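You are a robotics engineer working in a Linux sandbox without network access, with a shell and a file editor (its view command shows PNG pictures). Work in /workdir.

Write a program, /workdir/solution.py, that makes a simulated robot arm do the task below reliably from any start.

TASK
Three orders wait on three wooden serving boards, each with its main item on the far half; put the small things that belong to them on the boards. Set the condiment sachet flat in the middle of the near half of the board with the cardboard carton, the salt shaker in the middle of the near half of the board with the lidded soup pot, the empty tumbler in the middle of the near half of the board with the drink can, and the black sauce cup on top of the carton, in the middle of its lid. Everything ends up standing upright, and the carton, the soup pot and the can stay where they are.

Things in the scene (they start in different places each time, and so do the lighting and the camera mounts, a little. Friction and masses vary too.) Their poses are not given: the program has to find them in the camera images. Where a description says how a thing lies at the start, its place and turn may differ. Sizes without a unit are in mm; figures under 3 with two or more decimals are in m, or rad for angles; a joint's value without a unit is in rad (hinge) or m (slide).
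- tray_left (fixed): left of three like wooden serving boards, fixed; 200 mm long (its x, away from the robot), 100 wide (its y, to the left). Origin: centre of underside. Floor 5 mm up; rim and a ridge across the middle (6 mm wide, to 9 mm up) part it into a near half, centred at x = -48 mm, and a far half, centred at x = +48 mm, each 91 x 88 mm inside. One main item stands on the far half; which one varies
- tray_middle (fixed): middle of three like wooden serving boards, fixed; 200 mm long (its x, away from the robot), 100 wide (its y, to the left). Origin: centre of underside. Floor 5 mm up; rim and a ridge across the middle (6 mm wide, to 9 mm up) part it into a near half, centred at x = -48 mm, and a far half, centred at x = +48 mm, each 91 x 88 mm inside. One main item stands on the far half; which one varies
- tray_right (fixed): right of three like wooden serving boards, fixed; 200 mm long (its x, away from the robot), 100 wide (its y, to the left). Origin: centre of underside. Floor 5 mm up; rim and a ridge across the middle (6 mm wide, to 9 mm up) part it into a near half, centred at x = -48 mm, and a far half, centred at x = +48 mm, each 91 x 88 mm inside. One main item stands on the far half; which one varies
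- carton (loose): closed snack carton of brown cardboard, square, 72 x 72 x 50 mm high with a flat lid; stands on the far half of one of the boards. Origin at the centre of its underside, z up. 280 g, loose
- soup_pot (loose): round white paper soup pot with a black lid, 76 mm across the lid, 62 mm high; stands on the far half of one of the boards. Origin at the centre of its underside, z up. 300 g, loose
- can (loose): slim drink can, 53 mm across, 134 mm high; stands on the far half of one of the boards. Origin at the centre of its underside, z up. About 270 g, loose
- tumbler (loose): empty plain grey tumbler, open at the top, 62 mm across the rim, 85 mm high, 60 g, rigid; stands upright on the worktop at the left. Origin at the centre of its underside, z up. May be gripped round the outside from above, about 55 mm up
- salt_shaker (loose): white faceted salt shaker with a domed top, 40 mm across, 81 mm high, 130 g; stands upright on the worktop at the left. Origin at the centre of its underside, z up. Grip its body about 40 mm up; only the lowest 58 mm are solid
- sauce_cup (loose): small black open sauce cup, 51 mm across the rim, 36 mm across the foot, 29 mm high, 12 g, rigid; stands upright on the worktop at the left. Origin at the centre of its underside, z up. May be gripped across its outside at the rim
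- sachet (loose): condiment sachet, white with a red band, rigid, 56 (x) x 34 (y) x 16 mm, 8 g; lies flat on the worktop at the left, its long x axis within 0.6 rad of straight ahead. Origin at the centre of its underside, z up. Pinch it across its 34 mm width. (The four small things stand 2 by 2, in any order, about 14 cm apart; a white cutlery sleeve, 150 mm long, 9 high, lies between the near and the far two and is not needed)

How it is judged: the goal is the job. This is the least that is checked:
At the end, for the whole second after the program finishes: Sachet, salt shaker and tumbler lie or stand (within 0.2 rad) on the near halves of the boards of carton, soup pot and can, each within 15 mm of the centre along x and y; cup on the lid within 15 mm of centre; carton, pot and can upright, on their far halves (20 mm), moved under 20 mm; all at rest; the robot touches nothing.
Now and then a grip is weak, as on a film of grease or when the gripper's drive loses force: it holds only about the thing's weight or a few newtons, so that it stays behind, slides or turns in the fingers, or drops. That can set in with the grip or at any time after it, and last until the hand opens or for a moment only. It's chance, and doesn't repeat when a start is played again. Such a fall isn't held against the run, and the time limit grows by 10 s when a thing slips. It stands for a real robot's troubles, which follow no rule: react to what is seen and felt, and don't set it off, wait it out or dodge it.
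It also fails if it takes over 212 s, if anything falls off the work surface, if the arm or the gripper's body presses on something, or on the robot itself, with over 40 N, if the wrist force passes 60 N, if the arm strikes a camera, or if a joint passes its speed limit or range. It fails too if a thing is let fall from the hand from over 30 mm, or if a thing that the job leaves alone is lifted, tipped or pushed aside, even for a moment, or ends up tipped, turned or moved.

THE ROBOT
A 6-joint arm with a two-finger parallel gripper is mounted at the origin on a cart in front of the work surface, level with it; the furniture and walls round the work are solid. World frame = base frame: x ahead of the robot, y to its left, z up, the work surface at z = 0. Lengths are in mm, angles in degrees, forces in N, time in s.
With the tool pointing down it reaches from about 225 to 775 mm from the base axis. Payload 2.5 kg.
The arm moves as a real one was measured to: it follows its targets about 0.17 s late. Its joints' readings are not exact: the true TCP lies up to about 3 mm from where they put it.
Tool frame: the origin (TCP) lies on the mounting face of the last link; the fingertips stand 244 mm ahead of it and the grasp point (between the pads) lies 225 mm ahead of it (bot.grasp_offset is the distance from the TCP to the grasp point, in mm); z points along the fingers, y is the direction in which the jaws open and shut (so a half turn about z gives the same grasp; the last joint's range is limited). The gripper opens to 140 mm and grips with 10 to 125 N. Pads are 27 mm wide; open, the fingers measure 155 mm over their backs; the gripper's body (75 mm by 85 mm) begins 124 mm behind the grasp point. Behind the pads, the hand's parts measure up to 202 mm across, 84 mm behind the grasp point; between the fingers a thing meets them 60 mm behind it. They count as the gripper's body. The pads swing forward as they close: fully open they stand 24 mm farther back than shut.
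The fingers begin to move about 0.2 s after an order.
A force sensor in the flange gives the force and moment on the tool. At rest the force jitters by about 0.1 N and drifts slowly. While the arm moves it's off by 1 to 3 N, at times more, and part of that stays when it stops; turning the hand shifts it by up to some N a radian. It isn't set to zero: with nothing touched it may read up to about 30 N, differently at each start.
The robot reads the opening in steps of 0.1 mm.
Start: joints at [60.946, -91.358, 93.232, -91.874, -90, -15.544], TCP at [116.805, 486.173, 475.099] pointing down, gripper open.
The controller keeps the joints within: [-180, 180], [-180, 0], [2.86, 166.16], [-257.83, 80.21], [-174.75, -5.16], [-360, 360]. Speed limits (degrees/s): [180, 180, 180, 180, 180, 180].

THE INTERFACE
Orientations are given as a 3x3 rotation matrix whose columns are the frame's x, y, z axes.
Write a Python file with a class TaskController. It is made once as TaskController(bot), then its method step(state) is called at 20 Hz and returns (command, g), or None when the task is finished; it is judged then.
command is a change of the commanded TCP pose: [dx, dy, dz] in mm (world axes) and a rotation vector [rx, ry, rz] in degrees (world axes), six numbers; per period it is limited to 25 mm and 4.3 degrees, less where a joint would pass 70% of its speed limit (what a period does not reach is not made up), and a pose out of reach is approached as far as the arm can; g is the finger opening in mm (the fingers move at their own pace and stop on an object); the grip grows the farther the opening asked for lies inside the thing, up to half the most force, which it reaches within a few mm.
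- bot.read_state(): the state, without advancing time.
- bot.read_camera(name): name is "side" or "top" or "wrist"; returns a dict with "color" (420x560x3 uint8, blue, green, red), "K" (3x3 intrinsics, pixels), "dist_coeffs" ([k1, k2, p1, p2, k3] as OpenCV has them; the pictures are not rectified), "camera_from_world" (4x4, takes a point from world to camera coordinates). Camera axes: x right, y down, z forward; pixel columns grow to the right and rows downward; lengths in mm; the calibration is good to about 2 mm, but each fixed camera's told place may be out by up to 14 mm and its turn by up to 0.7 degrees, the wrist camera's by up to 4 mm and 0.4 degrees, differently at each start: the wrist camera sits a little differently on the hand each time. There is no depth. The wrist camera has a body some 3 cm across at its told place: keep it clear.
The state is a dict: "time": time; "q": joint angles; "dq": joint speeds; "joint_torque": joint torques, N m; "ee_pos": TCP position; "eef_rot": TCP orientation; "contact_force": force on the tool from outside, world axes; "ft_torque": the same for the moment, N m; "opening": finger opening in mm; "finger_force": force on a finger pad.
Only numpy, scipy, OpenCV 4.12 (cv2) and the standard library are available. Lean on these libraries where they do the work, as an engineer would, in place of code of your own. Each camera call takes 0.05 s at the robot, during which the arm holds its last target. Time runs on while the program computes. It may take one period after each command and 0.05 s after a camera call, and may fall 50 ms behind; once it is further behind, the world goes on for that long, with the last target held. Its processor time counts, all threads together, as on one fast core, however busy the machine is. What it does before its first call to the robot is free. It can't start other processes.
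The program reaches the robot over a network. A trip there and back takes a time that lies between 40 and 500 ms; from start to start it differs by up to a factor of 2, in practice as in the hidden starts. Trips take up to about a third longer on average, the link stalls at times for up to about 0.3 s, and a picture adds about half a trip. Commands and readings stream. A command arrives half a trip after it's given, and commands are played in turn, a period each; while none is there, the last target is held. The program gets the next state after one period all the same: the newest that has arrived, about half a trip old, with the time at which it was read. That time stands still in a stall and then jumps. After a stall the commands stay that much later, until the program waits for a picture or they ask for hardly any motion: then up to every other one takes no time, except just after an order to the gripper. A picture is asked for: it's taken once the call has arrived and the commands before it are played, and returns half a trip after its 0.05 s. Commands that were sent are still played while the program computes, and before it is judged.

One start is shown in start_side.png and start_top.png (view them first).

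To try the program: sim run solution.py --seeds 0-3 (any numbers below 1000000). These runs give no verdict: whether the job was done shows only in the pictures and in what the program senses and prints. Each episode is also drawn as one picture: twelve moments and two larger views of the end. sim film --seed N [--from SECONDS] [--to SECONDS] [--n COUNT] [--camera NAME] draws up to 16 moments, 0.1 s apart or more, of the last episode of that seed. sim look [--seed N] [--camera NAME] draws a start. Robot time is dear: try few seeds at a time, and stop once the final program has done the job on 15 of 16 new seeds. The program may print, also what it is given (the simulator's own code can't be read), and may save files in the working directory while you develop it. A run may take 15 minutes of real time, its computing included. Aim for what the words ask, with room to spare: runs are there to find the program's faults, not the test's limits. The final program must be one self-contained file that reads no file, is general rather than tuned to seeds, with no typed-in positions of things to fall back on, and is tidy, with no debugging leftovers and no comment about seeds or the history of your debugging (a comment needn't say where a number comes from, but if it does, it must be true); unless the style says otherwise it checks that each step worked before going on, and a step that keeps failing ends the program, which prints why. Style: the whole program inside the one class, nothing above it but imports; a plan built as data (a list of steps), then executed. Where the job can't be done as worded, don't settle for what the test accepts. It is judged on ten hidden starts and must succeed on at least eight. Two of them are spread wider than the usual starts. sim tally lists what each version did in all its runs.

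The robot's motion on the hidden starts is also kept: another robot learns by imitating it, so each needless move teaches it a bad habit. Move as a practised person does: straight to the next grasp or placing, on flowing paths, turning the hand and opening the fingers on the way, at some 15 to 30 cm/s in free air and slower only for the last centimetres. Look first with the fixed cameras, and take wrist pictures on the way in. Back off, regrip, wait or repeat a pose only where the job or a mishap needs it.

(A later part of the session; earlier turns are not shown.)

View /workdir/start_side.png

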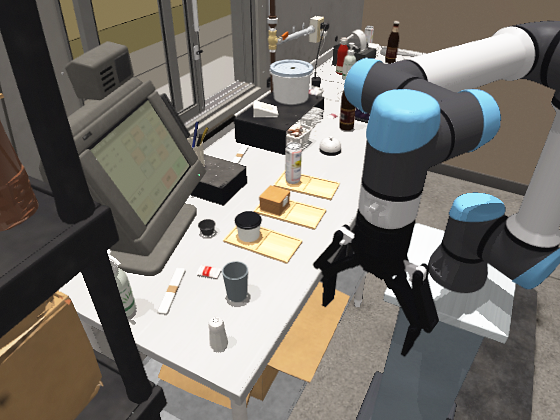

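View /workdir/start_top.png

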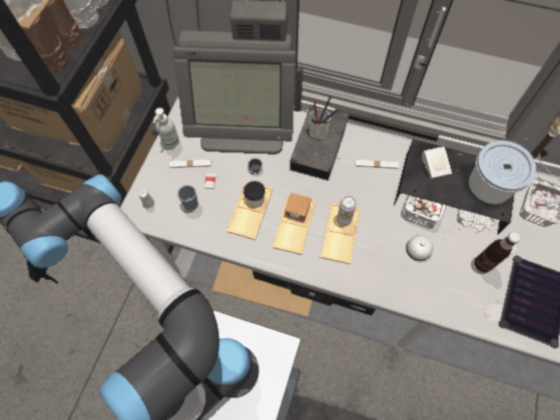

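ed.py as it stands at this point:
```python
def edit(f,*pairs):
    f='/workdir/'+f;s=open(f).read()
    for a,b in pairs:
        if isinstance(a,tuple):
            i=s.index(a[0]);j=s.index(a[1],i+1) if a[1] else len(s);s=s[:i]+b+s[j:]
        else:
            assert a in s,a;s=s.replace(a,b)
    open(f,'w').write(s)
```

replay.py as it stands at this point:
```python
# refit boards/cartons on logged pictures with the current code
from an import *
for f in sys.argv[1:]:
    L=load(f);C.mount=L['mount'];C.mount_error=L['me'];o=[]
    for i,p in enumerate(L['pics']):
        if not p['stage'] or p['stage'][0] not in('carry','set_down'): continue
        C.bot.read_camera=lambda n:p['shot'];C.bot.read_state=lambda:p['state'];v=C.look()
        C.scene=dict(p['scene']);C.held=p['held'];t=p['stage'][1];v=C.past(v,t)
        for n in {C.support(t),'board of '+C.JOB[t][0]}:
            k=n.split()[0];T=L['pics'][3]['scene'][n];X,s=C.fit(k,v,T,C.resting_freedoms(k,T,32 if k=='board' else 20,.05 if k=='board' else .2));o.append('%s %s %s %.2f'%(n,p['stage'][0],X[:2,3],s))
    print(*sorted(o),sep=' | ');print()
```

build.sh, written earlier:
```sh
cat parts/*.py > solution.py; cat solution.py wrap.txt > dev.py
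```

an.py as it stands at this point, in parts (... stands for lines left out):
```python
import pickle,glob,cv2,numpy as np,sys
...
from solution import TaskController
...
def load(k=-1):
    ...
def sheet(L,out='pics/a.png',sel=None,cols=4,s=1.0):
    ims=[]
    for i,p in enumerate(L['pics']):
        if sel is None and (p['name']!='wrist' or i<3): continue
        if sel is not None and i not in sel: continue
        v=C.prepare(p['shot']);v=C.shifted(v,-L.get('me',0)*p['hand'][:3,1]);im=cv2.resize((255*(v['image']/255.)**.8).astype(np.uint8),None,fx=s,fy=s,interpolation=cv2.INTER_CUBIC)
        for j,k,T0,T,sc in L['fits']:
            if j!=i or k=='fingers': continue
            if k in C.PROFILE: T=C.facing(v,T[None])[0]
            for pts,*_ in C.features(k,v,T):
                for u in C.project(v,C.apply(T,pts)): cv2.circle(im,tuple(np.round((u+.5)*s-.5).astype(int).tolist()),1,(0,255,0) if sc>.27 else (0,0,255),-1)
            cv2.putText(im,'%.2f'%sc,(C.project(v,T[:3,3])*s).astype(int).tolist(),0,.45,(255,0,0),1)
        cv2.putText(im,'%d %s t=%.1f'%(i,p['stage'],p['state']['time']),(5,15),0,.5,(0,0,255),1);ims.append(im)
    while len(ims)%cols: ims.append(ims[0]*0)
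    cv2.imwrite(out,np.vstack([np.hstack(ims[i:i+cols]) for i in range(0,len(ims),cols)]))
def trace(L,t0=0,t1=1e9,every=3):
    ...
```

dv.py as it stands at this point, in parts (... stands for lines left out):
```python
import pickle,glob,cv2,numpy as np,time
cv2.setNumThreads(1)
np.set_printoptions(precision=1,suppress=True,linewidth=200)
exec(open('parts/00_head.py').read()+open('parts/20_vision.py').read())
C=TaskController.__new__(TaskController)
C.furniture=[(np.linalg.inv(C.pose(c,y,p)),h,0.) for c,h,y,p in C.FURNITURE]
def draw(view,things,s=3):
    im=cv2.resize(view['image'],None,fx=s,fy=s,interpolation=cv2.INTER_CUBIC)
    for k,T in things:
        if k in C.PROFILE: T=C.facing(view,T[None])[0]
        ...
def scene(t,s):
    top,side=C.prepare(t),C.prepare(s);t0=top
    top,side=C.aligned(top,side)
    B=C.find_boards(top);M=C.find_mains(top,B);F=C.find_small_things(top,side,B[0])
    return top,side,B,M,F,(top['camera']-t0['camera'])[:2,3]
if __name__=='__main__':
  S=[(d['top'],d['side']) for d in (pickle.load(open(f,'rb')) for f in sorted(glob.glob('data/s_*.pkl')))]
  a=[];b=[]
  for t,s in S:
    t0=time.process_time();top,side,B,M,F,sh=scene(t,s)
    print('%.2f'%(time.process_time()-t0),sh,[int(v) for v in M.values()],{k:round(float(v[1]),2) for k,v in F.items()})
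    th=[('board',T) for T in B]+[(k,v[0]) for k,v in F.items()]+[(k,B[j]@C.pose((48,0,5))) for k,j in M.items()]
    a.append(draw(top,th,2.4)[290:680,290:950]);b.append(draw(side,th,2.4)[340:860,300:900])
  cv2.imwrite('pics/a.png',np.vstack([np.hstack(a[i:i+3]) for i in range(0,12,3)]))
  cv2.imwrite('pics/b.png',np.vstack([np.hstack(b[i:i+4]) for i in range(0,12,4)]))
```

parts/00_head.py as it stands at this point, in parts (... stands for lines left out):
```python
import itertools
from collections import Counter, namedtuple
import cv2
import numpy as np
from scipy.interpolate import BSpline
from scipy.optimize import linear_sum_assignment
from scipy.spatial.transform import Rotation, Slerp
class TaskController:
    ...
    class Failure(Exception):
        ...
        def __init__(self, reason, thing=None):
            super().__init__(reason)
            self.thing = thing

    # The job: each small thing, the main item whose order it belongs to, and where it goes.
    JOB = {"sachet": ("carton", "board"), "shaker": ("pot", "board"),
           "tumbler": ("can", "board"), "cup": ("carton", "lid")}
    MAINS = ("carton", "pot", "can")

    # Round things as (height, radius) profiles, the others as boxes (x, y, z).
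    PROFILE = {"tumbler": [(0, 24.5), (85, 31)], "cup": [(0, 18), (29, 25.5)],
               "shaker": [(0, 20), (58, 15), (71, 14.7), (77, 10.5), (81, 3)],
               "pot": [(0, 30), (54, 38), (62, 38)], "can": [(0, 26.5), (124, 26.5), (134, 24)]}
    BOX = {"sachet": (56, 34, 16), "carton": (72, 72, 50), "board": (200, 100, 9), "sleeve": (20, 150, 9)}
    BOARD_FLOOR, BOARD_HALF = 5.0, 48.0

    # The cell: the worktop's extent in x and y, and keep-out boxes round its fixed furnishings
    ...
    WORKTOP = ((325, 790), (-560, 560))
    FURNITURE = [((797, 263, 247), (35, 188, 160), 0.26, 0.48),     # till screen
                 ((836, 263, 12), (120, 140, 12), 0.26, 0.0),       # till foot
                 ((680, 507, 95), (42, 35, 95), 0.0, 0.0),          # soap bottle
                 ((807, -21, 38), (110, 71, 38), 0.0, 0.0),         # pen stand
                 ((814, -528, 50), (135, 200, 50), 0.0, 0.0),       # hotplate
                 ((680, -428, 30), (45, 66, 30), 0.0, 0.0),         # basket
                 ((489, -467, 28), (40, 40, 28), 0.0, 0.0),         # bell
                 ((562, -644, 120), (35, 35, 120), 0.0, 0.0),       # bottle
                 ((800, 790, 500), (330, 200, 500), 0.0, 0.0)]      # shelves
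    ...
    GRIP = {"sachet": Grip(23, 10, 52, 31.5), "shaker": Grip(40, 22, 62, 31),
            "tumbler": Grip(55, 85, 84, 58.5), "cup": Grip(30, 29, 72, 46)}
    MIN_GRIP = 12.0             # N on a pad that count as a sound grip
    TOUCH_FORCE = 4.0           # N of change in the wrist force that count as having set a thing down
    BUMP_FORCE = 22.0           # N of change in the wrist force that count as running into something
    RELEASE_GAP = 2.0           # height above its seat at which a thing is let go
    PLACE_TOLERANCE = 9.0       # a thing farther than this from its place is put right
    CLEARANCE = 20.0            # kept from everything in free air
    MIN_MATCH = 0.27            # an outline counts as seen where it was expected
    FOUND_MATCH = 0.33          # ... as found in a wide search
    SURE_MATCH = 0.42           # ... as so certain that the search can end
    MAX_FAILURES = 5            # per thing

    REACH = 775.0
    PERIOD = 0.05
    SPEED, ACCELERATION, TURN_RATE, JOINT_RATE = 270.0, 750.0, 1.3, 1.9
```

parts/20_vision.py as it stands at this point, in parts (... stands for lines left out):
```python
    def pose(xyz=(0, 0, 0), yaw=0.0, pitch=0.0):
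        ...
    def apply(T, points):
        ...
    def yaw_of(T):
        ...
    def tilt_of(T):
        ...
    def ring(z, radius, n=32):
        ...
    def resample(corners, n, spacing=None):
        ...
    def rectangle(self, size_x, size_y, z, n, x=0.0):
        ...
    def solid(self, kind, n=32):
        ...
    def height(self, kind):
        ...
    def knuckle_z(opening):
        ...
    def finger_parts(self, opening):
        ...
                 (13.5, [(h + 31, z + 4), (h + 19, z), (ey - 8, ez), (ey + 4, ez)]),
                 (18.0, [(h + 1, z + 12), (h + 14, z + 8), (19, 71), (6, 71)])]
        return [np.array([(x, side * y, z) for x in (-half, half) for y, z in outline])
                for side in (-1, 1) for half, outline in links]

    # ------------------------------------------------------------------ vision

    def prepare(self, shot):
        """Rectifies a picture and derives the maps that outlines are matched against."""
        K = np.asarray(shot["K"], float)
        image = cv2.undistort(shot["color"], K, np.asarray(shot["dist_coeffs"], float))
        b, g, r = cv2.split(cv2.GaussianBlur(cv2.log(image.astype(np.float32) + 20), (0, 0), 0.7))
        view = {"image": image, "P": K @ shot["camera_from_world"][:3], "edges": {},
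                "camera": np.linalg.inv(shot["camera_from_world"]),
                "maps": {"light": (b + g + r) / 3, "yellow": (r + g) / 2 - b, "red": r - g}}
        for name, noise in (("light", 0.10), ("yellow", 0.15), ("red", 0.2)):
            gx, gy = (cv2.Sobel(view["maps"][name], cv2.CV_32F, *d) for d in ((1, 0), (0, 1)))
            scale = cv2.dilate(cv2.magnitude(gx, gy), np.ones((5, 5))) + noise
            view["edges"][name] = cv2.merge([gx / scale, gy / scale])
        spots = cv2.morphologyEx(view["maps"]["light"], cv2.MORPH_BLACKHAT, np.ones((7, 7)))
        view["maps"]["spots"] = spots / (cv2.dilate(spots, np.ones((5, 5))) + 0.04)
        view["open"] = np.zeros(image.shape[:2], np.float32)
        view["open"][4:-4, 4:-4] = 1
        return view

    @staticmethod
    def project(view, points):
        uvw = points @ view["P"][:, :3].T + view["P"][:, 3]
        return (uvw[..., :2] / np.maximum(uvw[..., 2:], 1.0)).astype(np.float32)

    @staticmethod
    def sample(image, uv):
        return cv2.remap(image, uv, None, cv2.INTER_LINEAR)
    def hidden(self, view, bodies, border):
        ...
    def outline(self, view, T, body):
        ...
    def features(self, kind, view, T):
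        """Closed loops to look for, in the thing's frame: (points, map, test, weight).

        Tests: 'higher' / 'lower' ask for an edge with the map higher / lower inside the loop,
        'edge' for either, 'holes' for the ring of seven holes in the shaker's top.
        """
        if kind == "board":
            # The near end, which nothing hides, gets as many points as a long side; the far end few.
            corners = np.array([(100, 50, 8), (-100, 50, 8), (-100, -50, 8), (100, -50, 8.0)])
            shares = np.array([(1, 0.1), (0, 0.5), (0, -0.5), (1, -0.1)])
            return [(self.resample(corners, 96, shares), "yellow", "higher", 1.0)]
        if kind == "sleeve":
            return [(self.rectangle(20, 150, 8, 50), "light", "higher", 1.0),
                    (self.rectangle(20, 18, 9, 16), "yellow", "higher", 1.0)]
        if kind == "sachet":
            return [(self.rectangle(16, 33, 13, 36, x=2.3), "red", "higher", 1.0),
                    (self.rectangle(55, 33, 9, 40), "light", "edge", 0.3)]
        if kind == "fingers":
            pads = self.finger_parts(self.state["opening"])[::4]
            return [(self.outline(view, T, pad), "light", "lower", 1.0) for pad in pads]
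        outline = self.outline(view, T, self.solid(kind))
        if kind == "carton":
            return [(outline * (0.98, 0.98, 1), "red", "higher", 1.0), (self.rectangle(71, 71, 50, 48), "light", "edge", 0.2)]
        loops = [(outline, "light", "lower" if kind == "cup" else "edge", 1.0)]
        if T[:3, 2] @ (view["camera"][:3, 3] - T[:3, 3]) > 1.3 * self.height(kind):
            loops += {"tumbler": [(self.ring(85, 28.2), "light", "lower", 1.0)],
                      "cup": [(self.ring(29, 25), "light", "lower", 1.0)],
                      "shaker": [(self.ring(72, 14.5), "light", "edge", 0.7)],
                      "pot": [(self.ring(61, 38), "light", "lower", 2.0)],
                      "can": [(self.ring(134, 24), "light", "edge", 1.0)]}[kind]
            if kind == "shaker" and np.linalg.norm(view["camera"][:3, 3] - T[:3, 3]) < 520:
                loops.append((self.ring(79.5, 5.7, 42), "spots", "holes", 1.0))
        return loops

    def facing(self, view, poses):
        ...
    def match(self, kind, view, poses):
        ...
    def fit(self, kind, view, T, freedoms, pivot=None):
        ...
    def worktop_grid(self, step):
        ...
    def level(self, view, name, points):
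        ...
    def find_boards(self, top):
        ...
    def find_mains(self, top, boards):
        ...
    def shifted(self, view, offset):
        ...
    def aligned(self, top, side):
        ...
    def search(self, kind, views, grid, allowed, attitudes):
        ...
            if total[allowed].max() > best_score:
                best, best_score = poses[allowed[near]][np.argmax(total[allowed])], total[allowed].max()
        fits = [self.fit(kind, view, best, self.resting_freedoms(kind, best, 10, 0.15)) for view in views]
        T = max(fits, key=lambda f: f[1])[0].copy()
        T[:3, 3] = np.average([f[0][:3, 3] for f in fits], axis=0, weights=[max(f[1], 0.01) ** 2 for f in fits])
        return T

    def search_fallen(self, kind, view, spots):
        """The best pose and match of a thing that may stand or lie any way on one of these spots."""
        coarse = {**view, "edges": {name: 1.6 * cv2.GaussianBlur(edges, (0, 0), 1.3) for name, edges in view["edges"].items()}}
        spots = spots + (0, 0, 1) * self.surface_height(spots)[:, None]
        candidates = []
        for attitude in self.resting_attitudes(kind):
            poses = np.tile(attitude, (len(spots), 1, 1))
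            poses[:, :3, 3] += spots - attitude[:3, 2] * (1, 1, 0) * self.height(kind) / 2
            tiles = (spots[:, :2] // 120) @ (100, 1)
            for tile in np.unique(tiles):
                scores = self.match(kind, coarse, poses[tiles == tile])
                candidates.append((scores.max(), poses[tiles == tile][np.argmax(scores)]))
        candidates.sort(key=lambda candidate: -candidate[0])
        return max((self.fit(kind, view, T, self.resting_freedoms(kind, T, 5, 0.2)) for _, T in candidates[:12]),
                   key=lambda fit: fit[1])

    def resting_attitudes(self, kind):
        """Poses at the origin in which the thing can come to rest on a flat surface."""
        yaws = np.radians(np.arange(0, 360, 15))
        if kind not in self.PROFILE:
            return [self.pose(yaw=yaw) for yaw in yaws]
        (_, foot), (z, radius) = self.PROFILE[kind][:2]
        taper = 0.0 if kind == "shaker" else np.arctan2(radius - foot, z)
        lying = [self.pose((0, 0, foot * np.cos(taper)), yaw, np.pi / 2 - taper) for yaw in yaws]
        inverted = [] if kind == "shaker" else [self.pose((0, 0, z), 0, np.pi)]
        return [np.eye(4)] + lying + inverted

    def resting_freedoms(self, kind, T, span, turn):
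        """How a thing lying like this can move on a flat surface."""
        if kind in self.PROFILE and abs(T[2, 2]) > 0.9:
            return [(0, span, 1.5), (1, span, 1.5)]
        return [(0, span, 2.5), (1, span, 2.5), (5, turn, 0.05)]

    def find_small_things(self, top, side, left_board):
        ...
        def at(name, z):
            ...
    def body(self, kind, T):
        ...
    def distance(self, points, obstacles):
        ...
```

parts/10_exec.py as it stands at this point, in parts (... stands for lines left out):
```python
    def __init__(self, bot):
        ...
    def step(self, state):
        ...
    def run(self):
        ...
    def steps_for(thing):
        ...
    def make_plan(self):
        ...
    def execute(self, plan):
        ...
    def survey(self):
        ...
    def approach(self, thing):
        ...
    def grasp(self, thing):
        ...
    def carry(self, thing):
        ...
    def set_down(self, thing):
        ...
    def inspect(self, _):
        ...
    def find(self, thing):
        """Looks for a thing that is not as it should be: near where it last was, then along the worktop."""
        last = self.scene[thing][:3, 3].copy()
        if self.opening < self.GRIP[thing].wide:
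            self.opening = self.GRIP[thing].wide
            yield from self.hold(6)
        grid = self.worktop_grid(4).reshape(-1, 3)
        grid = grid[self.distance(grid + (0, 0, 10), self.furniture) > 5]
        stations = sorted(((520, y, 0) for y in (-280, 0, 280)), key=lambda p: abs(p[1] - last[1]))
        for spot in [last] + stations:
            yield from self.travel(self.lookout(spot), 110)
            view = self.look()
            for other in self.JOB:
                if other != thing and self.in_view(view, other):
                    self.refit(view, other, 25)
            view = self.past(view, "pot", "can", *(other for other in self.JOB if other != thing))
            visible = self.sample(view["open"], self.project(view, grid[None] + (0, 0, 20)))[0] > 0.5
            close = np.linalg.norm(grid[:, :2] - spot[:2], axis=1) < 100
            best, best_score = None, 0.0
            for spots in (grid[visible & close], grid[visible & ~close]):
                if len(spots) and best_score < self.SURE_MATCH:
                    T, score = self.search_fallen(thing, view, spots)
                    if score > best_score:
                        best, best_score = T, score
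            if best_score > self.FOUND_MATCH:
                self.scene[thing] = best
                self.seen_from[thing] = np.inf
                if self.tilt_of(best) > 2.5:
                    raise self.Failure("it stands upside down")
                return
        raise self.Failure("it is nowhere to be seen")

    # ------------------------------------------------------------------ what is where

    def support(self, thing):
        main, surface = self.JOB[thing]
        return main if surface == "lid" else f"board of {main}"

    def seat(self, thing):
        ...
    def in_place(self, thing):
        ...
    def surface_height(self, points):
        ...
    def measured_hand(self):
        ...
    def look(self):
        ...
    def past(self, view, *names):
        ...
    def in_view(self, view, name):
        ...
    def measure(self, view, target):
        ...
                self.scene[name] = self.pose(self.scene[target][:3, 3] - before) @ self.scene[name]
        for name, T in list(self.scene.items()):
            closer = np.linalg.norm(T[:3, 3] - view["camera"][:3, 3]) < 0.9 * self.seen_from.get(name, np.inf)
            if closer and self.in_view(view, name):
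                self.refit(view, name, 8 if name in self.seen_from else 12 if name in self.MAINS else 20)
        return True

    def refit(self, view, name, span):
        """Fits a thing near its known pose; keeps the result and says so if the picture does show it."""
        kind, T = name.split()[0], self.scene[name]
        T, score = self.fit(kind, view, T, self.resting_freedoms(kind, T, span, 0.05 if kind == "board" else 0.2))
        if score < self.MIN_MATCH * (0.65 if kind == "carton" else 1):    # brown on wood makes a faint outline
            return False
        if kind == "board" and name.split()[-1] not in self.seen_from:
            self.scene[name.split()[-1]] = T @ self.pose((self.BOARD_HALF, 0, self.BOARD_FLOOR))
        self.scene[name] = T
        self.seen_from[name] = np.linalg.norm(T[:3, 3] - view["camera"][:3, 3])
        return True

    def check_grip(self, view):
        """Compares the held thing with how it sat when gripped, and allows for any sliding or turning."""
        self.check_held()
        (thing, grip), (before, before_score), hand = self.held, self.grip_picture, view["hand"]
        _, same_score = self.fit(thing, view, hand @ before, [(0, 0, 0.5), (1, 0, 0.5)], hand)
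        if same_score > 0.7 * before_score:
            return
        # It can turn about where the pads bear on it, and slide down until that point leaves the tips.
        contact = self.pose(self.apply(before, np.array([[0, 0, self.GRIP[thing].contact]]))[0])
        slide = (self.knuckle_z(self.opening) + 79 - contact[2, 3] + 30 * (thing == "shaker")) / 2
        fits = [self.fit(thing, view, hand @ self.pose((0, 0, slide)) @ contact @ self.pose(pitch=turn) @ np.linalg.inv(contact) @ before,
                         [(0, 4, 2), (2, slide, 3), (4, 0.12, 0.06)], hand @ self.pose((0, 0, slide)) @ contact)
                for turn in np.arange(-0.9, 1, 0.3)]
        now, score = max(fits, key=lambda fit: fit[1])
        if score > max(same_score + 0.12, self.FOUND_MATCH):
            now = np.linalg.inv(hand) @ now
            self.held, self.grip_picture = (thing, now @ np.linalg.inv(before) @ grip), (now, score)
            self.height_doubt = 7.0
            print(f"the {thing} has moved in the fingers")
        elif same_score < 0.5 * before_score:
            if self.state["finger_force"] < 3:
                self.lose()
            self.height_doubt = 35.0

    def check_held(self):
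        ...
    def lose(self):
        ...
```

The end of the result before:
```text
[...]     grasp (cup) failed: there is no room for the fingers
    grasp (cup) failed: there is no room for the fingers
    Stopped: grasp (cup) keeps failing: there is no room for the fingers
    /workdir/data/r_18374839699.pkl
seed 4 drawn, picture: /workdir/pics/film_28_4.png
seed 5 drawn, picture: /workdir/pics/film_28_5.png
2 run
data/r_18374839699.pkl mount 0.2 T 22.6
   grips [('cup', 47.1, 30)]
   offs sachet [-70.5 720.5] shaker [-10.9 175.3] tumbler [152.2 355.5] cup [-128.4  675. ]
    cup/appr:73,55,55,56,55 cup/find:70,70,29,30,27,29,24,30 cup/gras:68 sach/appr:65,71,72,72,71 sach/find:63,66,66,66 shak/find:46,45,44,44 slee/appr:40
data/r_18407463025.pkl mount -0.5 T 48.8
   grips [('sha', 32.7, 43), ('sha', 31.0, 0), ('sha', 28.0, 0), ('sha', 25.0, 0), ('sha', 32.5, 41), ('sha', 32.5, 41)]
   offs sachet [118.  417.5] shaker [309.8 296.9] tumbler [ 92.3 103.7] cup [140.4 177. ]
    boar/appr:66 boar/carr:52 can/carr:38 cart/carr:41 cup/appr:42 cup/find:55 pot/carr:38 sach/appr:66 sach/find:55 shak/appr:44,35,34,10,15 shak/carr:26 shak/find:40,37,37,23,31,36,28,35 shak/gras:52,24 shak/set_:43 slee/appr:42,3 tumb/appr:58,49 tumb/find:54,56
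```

```bash
cd /workdir; python3 - <<'E'
from ed import edit
edit('an.py',("        for j,k,T0,T,sc in L['fits']:\n","        best={}\n        for e in L['fits']:\n            key=e[1] if e[1]!='board' else id(e)\n            if e[0]==i and (key not in best or e[4]>best[key][4]): best[key]=e\n        for j,k,T0,T,sc in best.values():\n"))
from an import *
sheet(load('data/r_18407463025.pkl'));sheet(load('data/r_18374839699.pkl'),'pics/b.png',sel=range(3,7))
E
```

View /workdir/pics/a.png

View /workdir/pics/b.png

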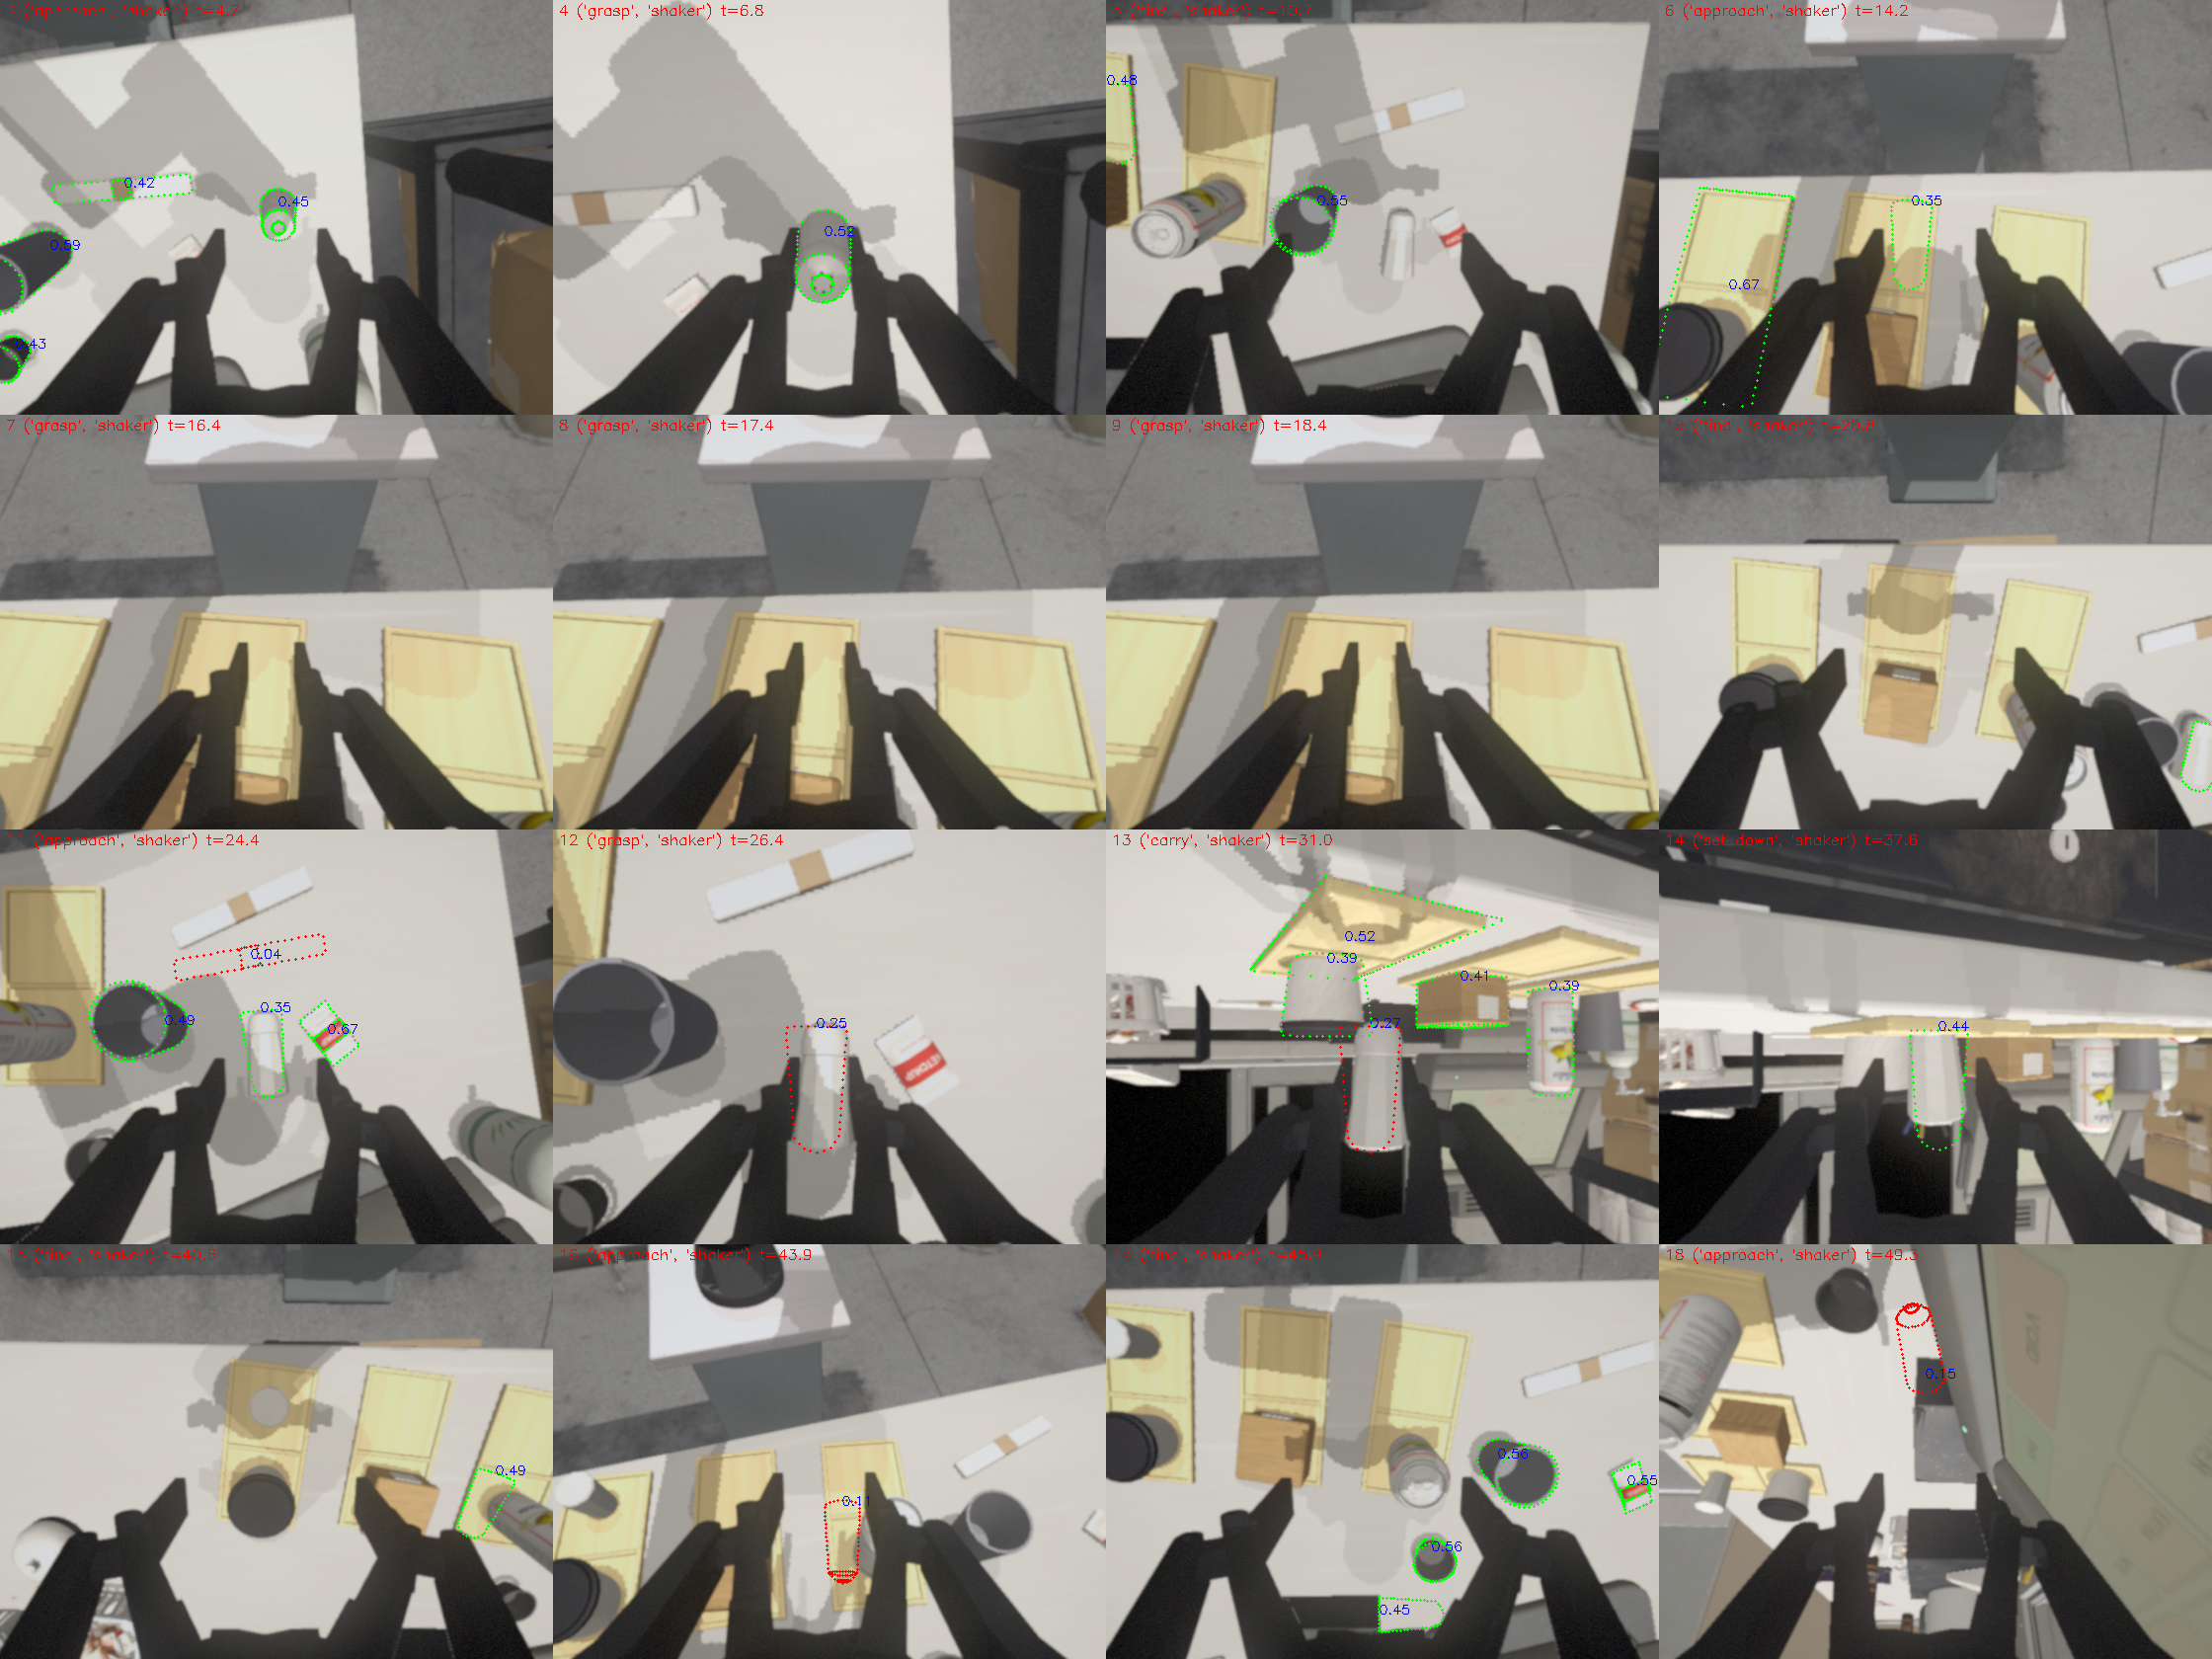

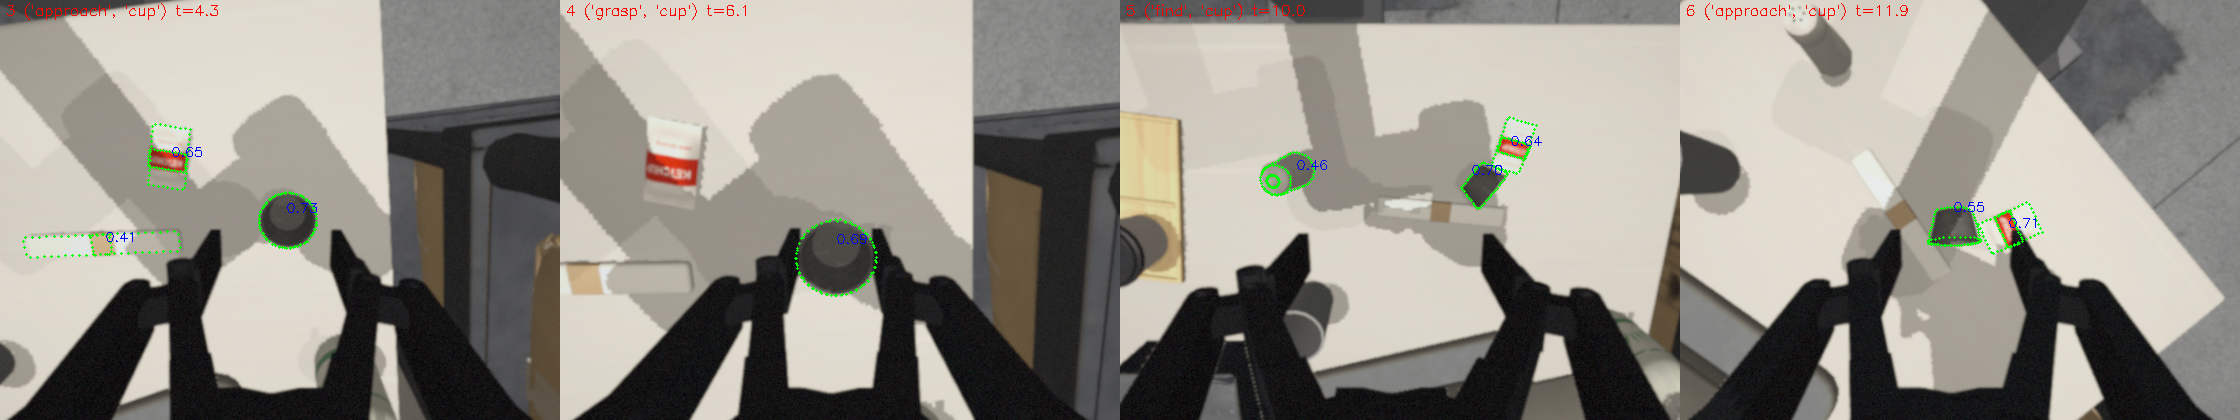

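```bash
cd /workdir; cat > t2.py <<'E'
from an import *
L=load('data/r_18407463025.pkl');rows=[]
for i,(x,y),r in [(5,(297,245),55),(11,(268,228),55),(12,(272,260),80),(14,(282,248),80),(15,(283,165),55),(10,(530,345),55)]:
    v=C.prepare(L['pics'][i]['shot']);col=[]
    for m in (v['image'],v['maps']['light'],v['maps']['yellow'],np.linalg.norm(v['edges']['light'],axis=2)):
        c=cv2.getRectSubPix(m,(2*r,2*r),(x,y))
        if c.ndim==2:
            lo,hi=np.percentile(c,(20,99.5)) if m is v['maps']['light'] else np.percentile(c,(2,90)) if m is v['maps']['yellow'] else (0,1)
            c=cv2.cvtColor(np.clip((c-lo)/(hi-lo)*255,0,255).astype(np.uint8),cv2.COLOR_GRAY2BGR)
        col.append(cv2.resize(c,(330,330),interpolation=cv2.INTER_CUBIC))
    rows.append(np.vstack(col))
cv2.imwrite('pics/a.png',np.hstack(rows))
E
python3 t2.py
```

View /workdir/pics/a.png

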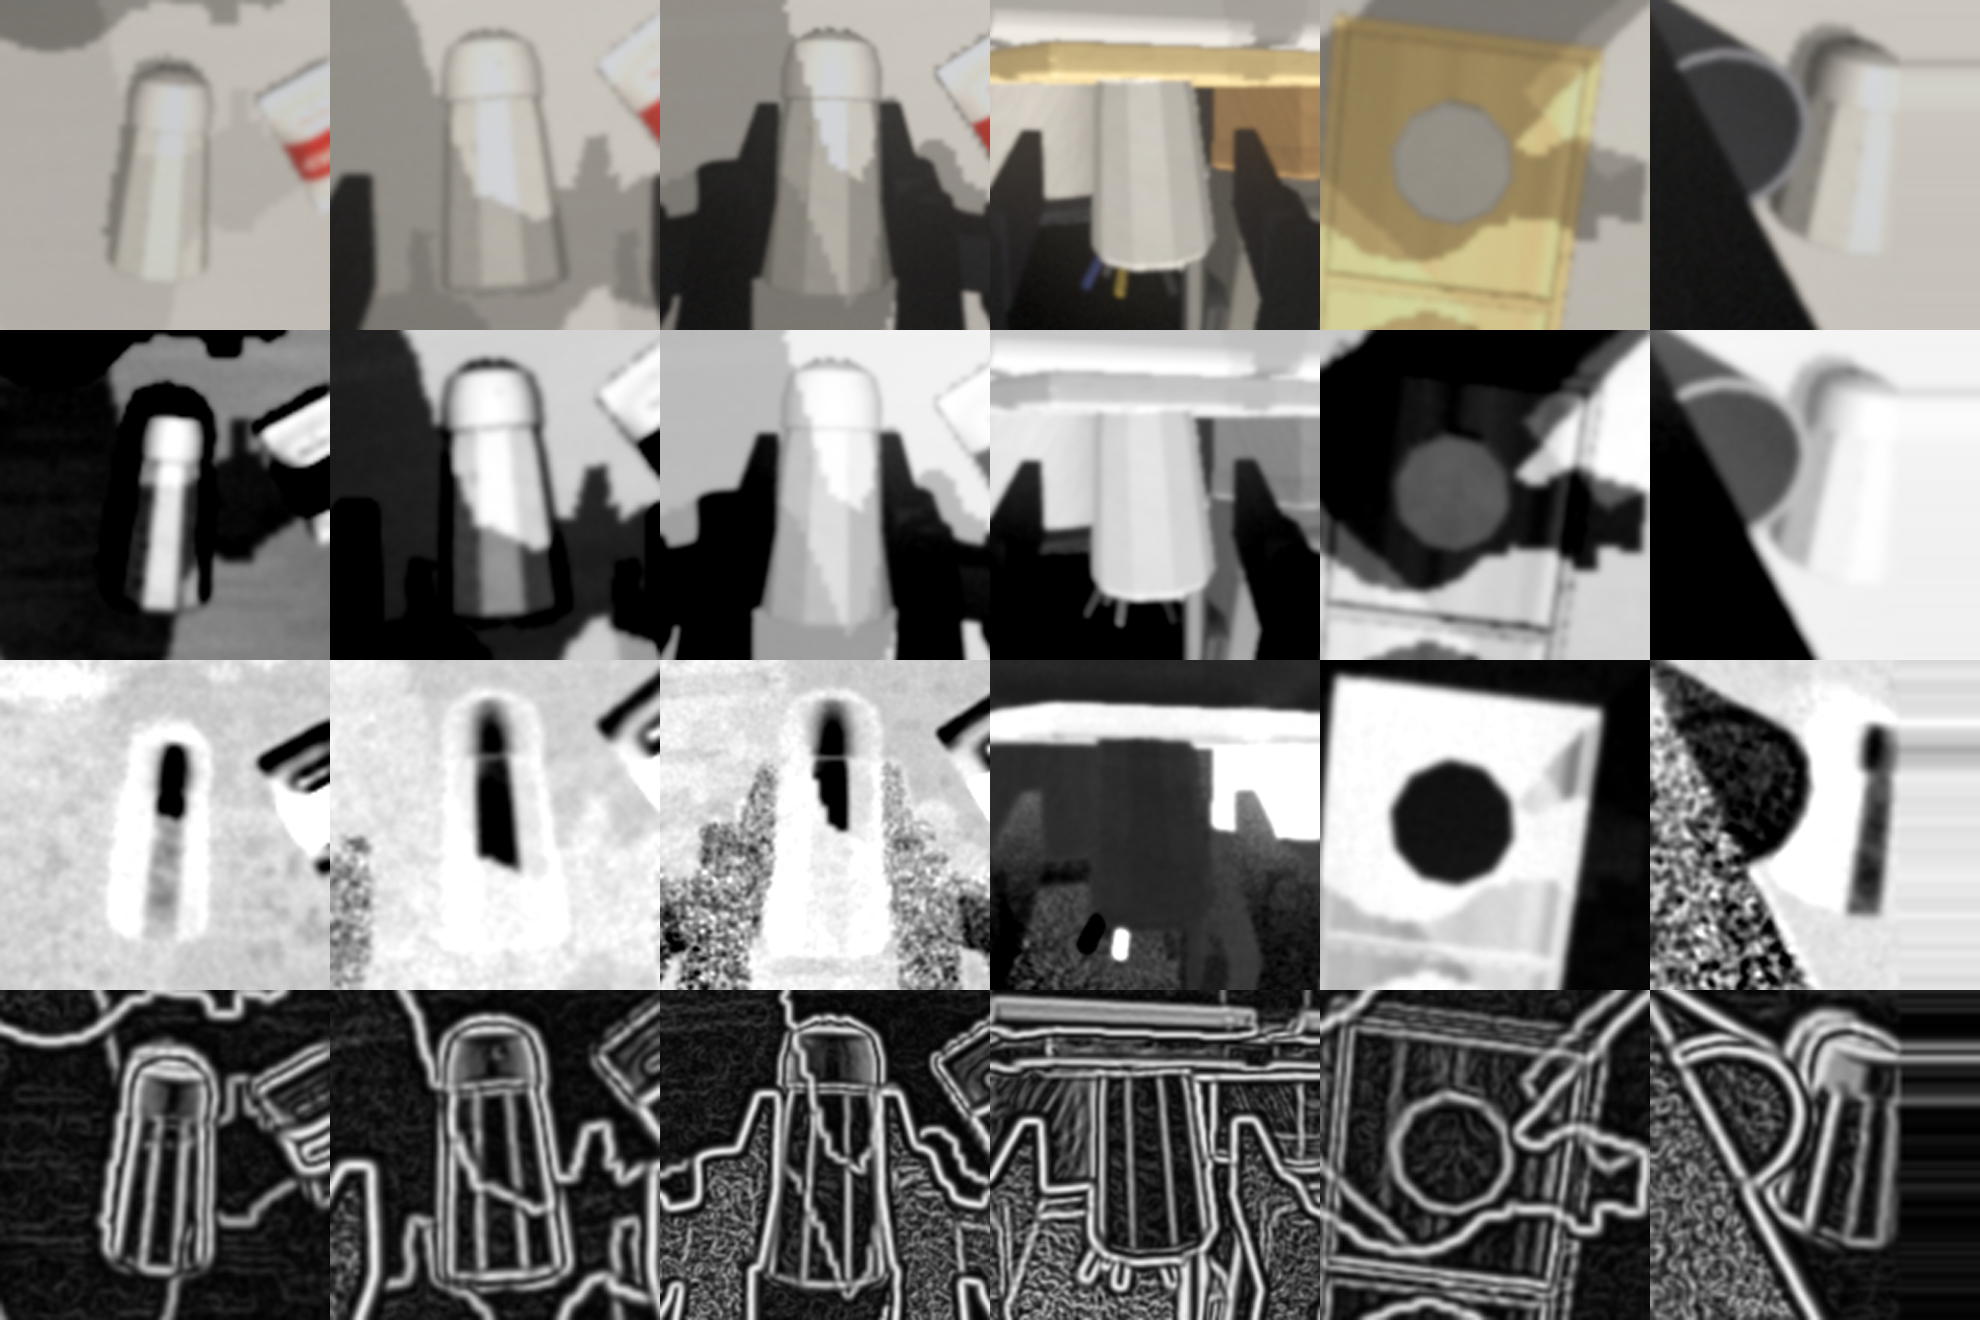

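```bash
cd /workdir; python3 - <<'E'
from ed import edit
edit('parts/00_head.py',('[(0, 20), (58, 15), (71, 14.7), (77, 10.5), (81, 3)]','[(0, 19.7), (58, 14.8), (70, 14.7), (77, 11), (81, 4)]'))
edit('parts/20_vision.py',
(('    def prepare(','        for name, noise'),'''    def prepare(self, shot):
        K = np.asarray(shot["K"], float)
        image = cv2.undistort(shot["color"], K, np.asarray(shot["dist_coeffs"], float))
        return self.analyse(image, K @ shot["camera_from_world"][:3], np.linalg.inv(shot["camera_from_world"]))

    def halved(self, view):
        """The view at half the resolution, in which outlines match from farther off."""
        small = self.analyse(cv2.pyrDown(view["image"]), np.diag([0.5, 0.5, 1]) @ view["P"], view["camera"])
        return {**small, "open": cv2.erode(view["open"], np.ones((3, 3)))[::2, ::2].copy()}

    @staticmethod
    def analyse(image, projection, camera):
        """A view: a rectified picture with the maps that outlines are matched against.

        The maps are logarithmic, so that the two colour maps hardly change in shadow; edges are
        scaled by the strongest one near them, so that a faint outline counts like a bold one.
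        """
        b, g, r = cv2.split(cv2.GaussianBlur(cv2.log(image.astype(np.float32) + 20), (0, 0), 0.7))
        view = {"image": image, "P": projection, "camera": camera, "edges": {},
                "maps": {"light": (b + g + r) / 3, "yellow": (r + g) / 2 - b, "red": r - g}}
'''),
('''            return [(outline * (0.98, 0.98, 1), "red", "higher", 1.0), (self.rectangle(71, 71, 50, 48), "light", "edge", 0.2)]
''','''            label = self.rectangle(28, 30, 0, 24, x=26)[:, ::-1] - (35.5, 0, 0)
            return [(outline * (0.98, 0.98, 1), "red", "higher", 1.0), (label, "yellow", "lower", 0.3),
                    (self.rectangle(71, 71, 50, 48), "light", "edge", 0.2)]
'''),
('''        if T[:3, 2] @ (view''','''        if kind == "shaker" and abs(T[2, 2]) < 0.2:
            # Lying on one of its twelve facets, it shows the edges of those on top.
            up = np.arctan2(T[2, 1], T[2, 0])
            for half in (np.pi / 12, np.pi / 4):
                corners = np.array([(r * np.cos(up + side * half), r * np.sin(up + side * half), z)
                                    for z, r, side in ((0, 20, 1), (58, 14, 1), (58, 14, -1), (0, 20, -1))])
                loops.append((self.resample(corners, 28), "light", "edge", 0.4))
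        elif T[:3, 2] @ (view'''),
(('    def search_fallen','    def resting_freedoms'),'''    def search_fallen(self, kind, view, spots):
        """The best pose and match of a thing that may stand or lie any way on one of these spots."""
        coarse, candidates = self.halved(view), []
        spots = spots + (0, 0, 1) * self.surface_height(spots)[:, None]
        tiles = (spots[:, :2] // 120) @ (100, 1)
        for attitude, tile in itertools.product(self.resting_attitudes(kind), np.unique(tiles)):
            poses = np.tile(attitude, (np.count_nonzero(tiles == tile), 1, 1))
            poses[:, :3, 3] += spots[tiles == tile] - attitude[:3, 2] * (1, 1, 0) * self.height(kind) / 2
            scores = self.match(kind, coarse, poses)
            candidates.append((scores.max(), poses[np.argmax(scores)]))
        candidates.sort(key=lambda candidate: -candidate[0])
        return max((self.fit(kind, view, T, self.resting_freedoms(kind, T, 5, 0.15)) for _, T in candidates[:20]),
                   key=lambda fit: fit[1])

    def resting_attitudes(self, kind):
        """Poses at the origin in which the thing can come to rest on a flat surface."""
        yaws = np.radians(np.arange(0, 360, 12))
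        if kind not in self.PROFILE:
            return [self.pose(yaw=yaw) for yaw in yaws]
        (_, foot), (z, radius) = self.PROFILE[kind][:2]
        taper = np.arctan2(radius - foot, z)
        lying = [self.pose((0, 0, foot * np.cos(taper)), yaw, np.pi / 2 - taper) for yaw in yaws]
        return [np.eye(4), *lying, self.pose((0, 0, z), 0, np.pi)]

'''),
("        return [(0, span, 2.5), (1, span, 2.5), (5, turn, 0.05)]","        return [(0, span, 2), (1, span, 2), (5, turn, 0.05)]"))
edit('parts/10_exec.py',
(('        grid = self.worktop_grid(4)','    # ------------------------------------------------------------------ what is where'),'''        stations = sorted(((520, y, 0) for y in (-280, 0, 280)), key=lambda spot: abs(spot[1] - last[1]))
        for spot in [last] + stations:
            yield from self.travel(self.lookout(spot), 120)
            T, score = self.locate(self.look(), thing, spot)
            if score > self.FOUND_MATCH:
                self.scene[thing], self.seen_from[thing] = T, np.inf
                if self.tilt_of(T) > 2.5:
                    raise self.Failure("it stands upside down")
                return
        raise self.Failure("it is nowhere to be seen")

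'''),
('''    def check_grip(''','''    def locate(self, view, thing, spot):
        """The best pose and match of a thing anywhere in this view, trying the surroundings of a spot first."""
        others = [name for name in (*self.JOB, "sleeve") if name != thing and self.in_view(view, name)]
        unmoved = [name for name in others if self.refit(view, name, 25, 0.4)]
        view = self.past(view, "pot", "can", *unmoved)
        grid = self.worktop_grid(4).reshape(-1, 3)
        at_middle = (grid + (0, 0, 1) * (self.surface_height(grid)[:, None] + 15))[None]
        possible = (self.sample(view["open"], self.project(view, at_middle))[0] > 0.5)
        possible &= self.distance(at_middle[0], self.furniture) > 14
        if thing != "sachet":
            possible &= self.sample(view["maps"]["yellow"], self.project(view, at_middle))[0] < self.WOOD
        close = np.linalg.norm(grid[:, :2] - spot[:2], axis=1) < 130
        best = None, 0.0
        for spots in (grid[possible & close], grid[possible & ~close]):
            if len(spots) and best[1] < self.SURE_MATCH:
                best = max(best, self.search_fallen(thing, view, spots), key=lambda fit: fit[1])
        return best

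    def check_grip('''),
("def refit(self, view, name, span):","def refit(self, view, name, span, turn=0.2):"),('0.05 if kind == "board" else 0.2','0.05 if kind == "board" else turn'))
edit('parts/00_head.py',('    MAX_FAILURES','    WOOD = 0.33                 # on the yellow map, boards and carton lie above this\n    MAX_FAILURES'))
E
sh build.sh; cat > t3.py <<'E'
from an import *
import time
def setup(L,i):
    p=L['pics'][i];C.mount=L['mount'];C.mount_error=L['me'];C.bot.read_camera=lambda n:p['shot'];C.bot.read_state=lambda:p['state'];C.scene=dict(p['scene']);C.held=None;return C.look()
if __name__=='__main__':
  L=load('data/r_18407463025.pkl');L['fits']=[]
  for i in (5,6,10,11,15,16,17):
    v=setup(L,i);t=time.process_time();T,s=C.locate(v,'shaker',L['pics'][i]['scene']['shaker'][:3,3]);print(i,T[:3,3],T[:3,2],round(s,2),round(time.process_time()-t,2));L['fits'].append((i,'shaker',T,T,s))
    print('   yellow',np.percentile(v['maps']['yellow'],(30,50,70,90,95)).round(2).tolist())
    if i in(5,11):
        F=T@C.pose((0,0,40))@C.pose(pitch=np.pi-2*.085)@C.pose((0,0,-40));print('  flipped',C.fit('shaker',v,F,C.resting_freedoms('shaker',F,10,.2))[1])
  sheet(L,sel=(5,6,10,11,15,16,17))
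E
OMP_NUM_THREADS=1 python3 t3.py; python3 replay.py $(ls data/r_181*) | tr '|' '\n' | grep -E '^ carton|pot set'
```

View /workdir/pics/a.png

```text
5 [603.1 289.5  19.6] [-1.   0.1 -0.1] 0.44 0.89
   yellow [0.04, 0.05, 0.05, 0.21, 0.35]
  flipped 0.3592875848213832
6 [513.9 200.6  58. ] [ 0.  0. -1.] 0.43 1.69
   yellow [0.02, 0.04, 0.05, 0.29, 0.37]
10 [530.  223.7  58. ] [ 0.  0. -1.] 0.44 2.38
   yellow [0.02, 0.04, 0.05, 0.28, 0.34]
11 [603.4 294.2  19.6] [-1.   0.1 -0.1] 0.44 0.88
   yellow [0.04, 0.05, 0.05, 0.09, 0.38]
  flipped 0.29949817806482315
15 [ 381.6 -208.6   63. ] [ 0.  0. -1.] 0.39 2.45
   yellow [0.03, 0.05, 0.05, 0.29, 0.33]
16 [ 380.  -208.8   63. ] [ 0.  0. -1.] 0.46 1.97
   yellow [0.02, 0.04, 0.05, 0.27, 0.34]
17 [ 381.4 -211.6   63. ] [ 0.  0. -1.] 0.58 2.46
   yellow [0.04, 0.05, 0.05, 0.31, 0.39]
 board of pot set_down [ 484.8 -285.6] 0.58 
 carton carry [506.2  27.3] 0.31 
 carton set_down [506.2  27.1] 0.37
 board of pot set_down [ 490.8 -359.4] 0.67 
 carton carry [ 516.4 -195.8] 0.42 
 carton set_down [ 516.4 -195.6] 0.49
 board of pot set_down [491.5 117.7] 0.59 
 carton carry [ 489.4 -203.1] 0.34 
 carton set_down [ 489.4 -202.4] 0.44
 board of pot set_down [ 445.2 -193.9] 0.57 
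 carton carry [521.2 -45. ] 0.32 
 carton set_down [520.7 -44.7] 0.39
```

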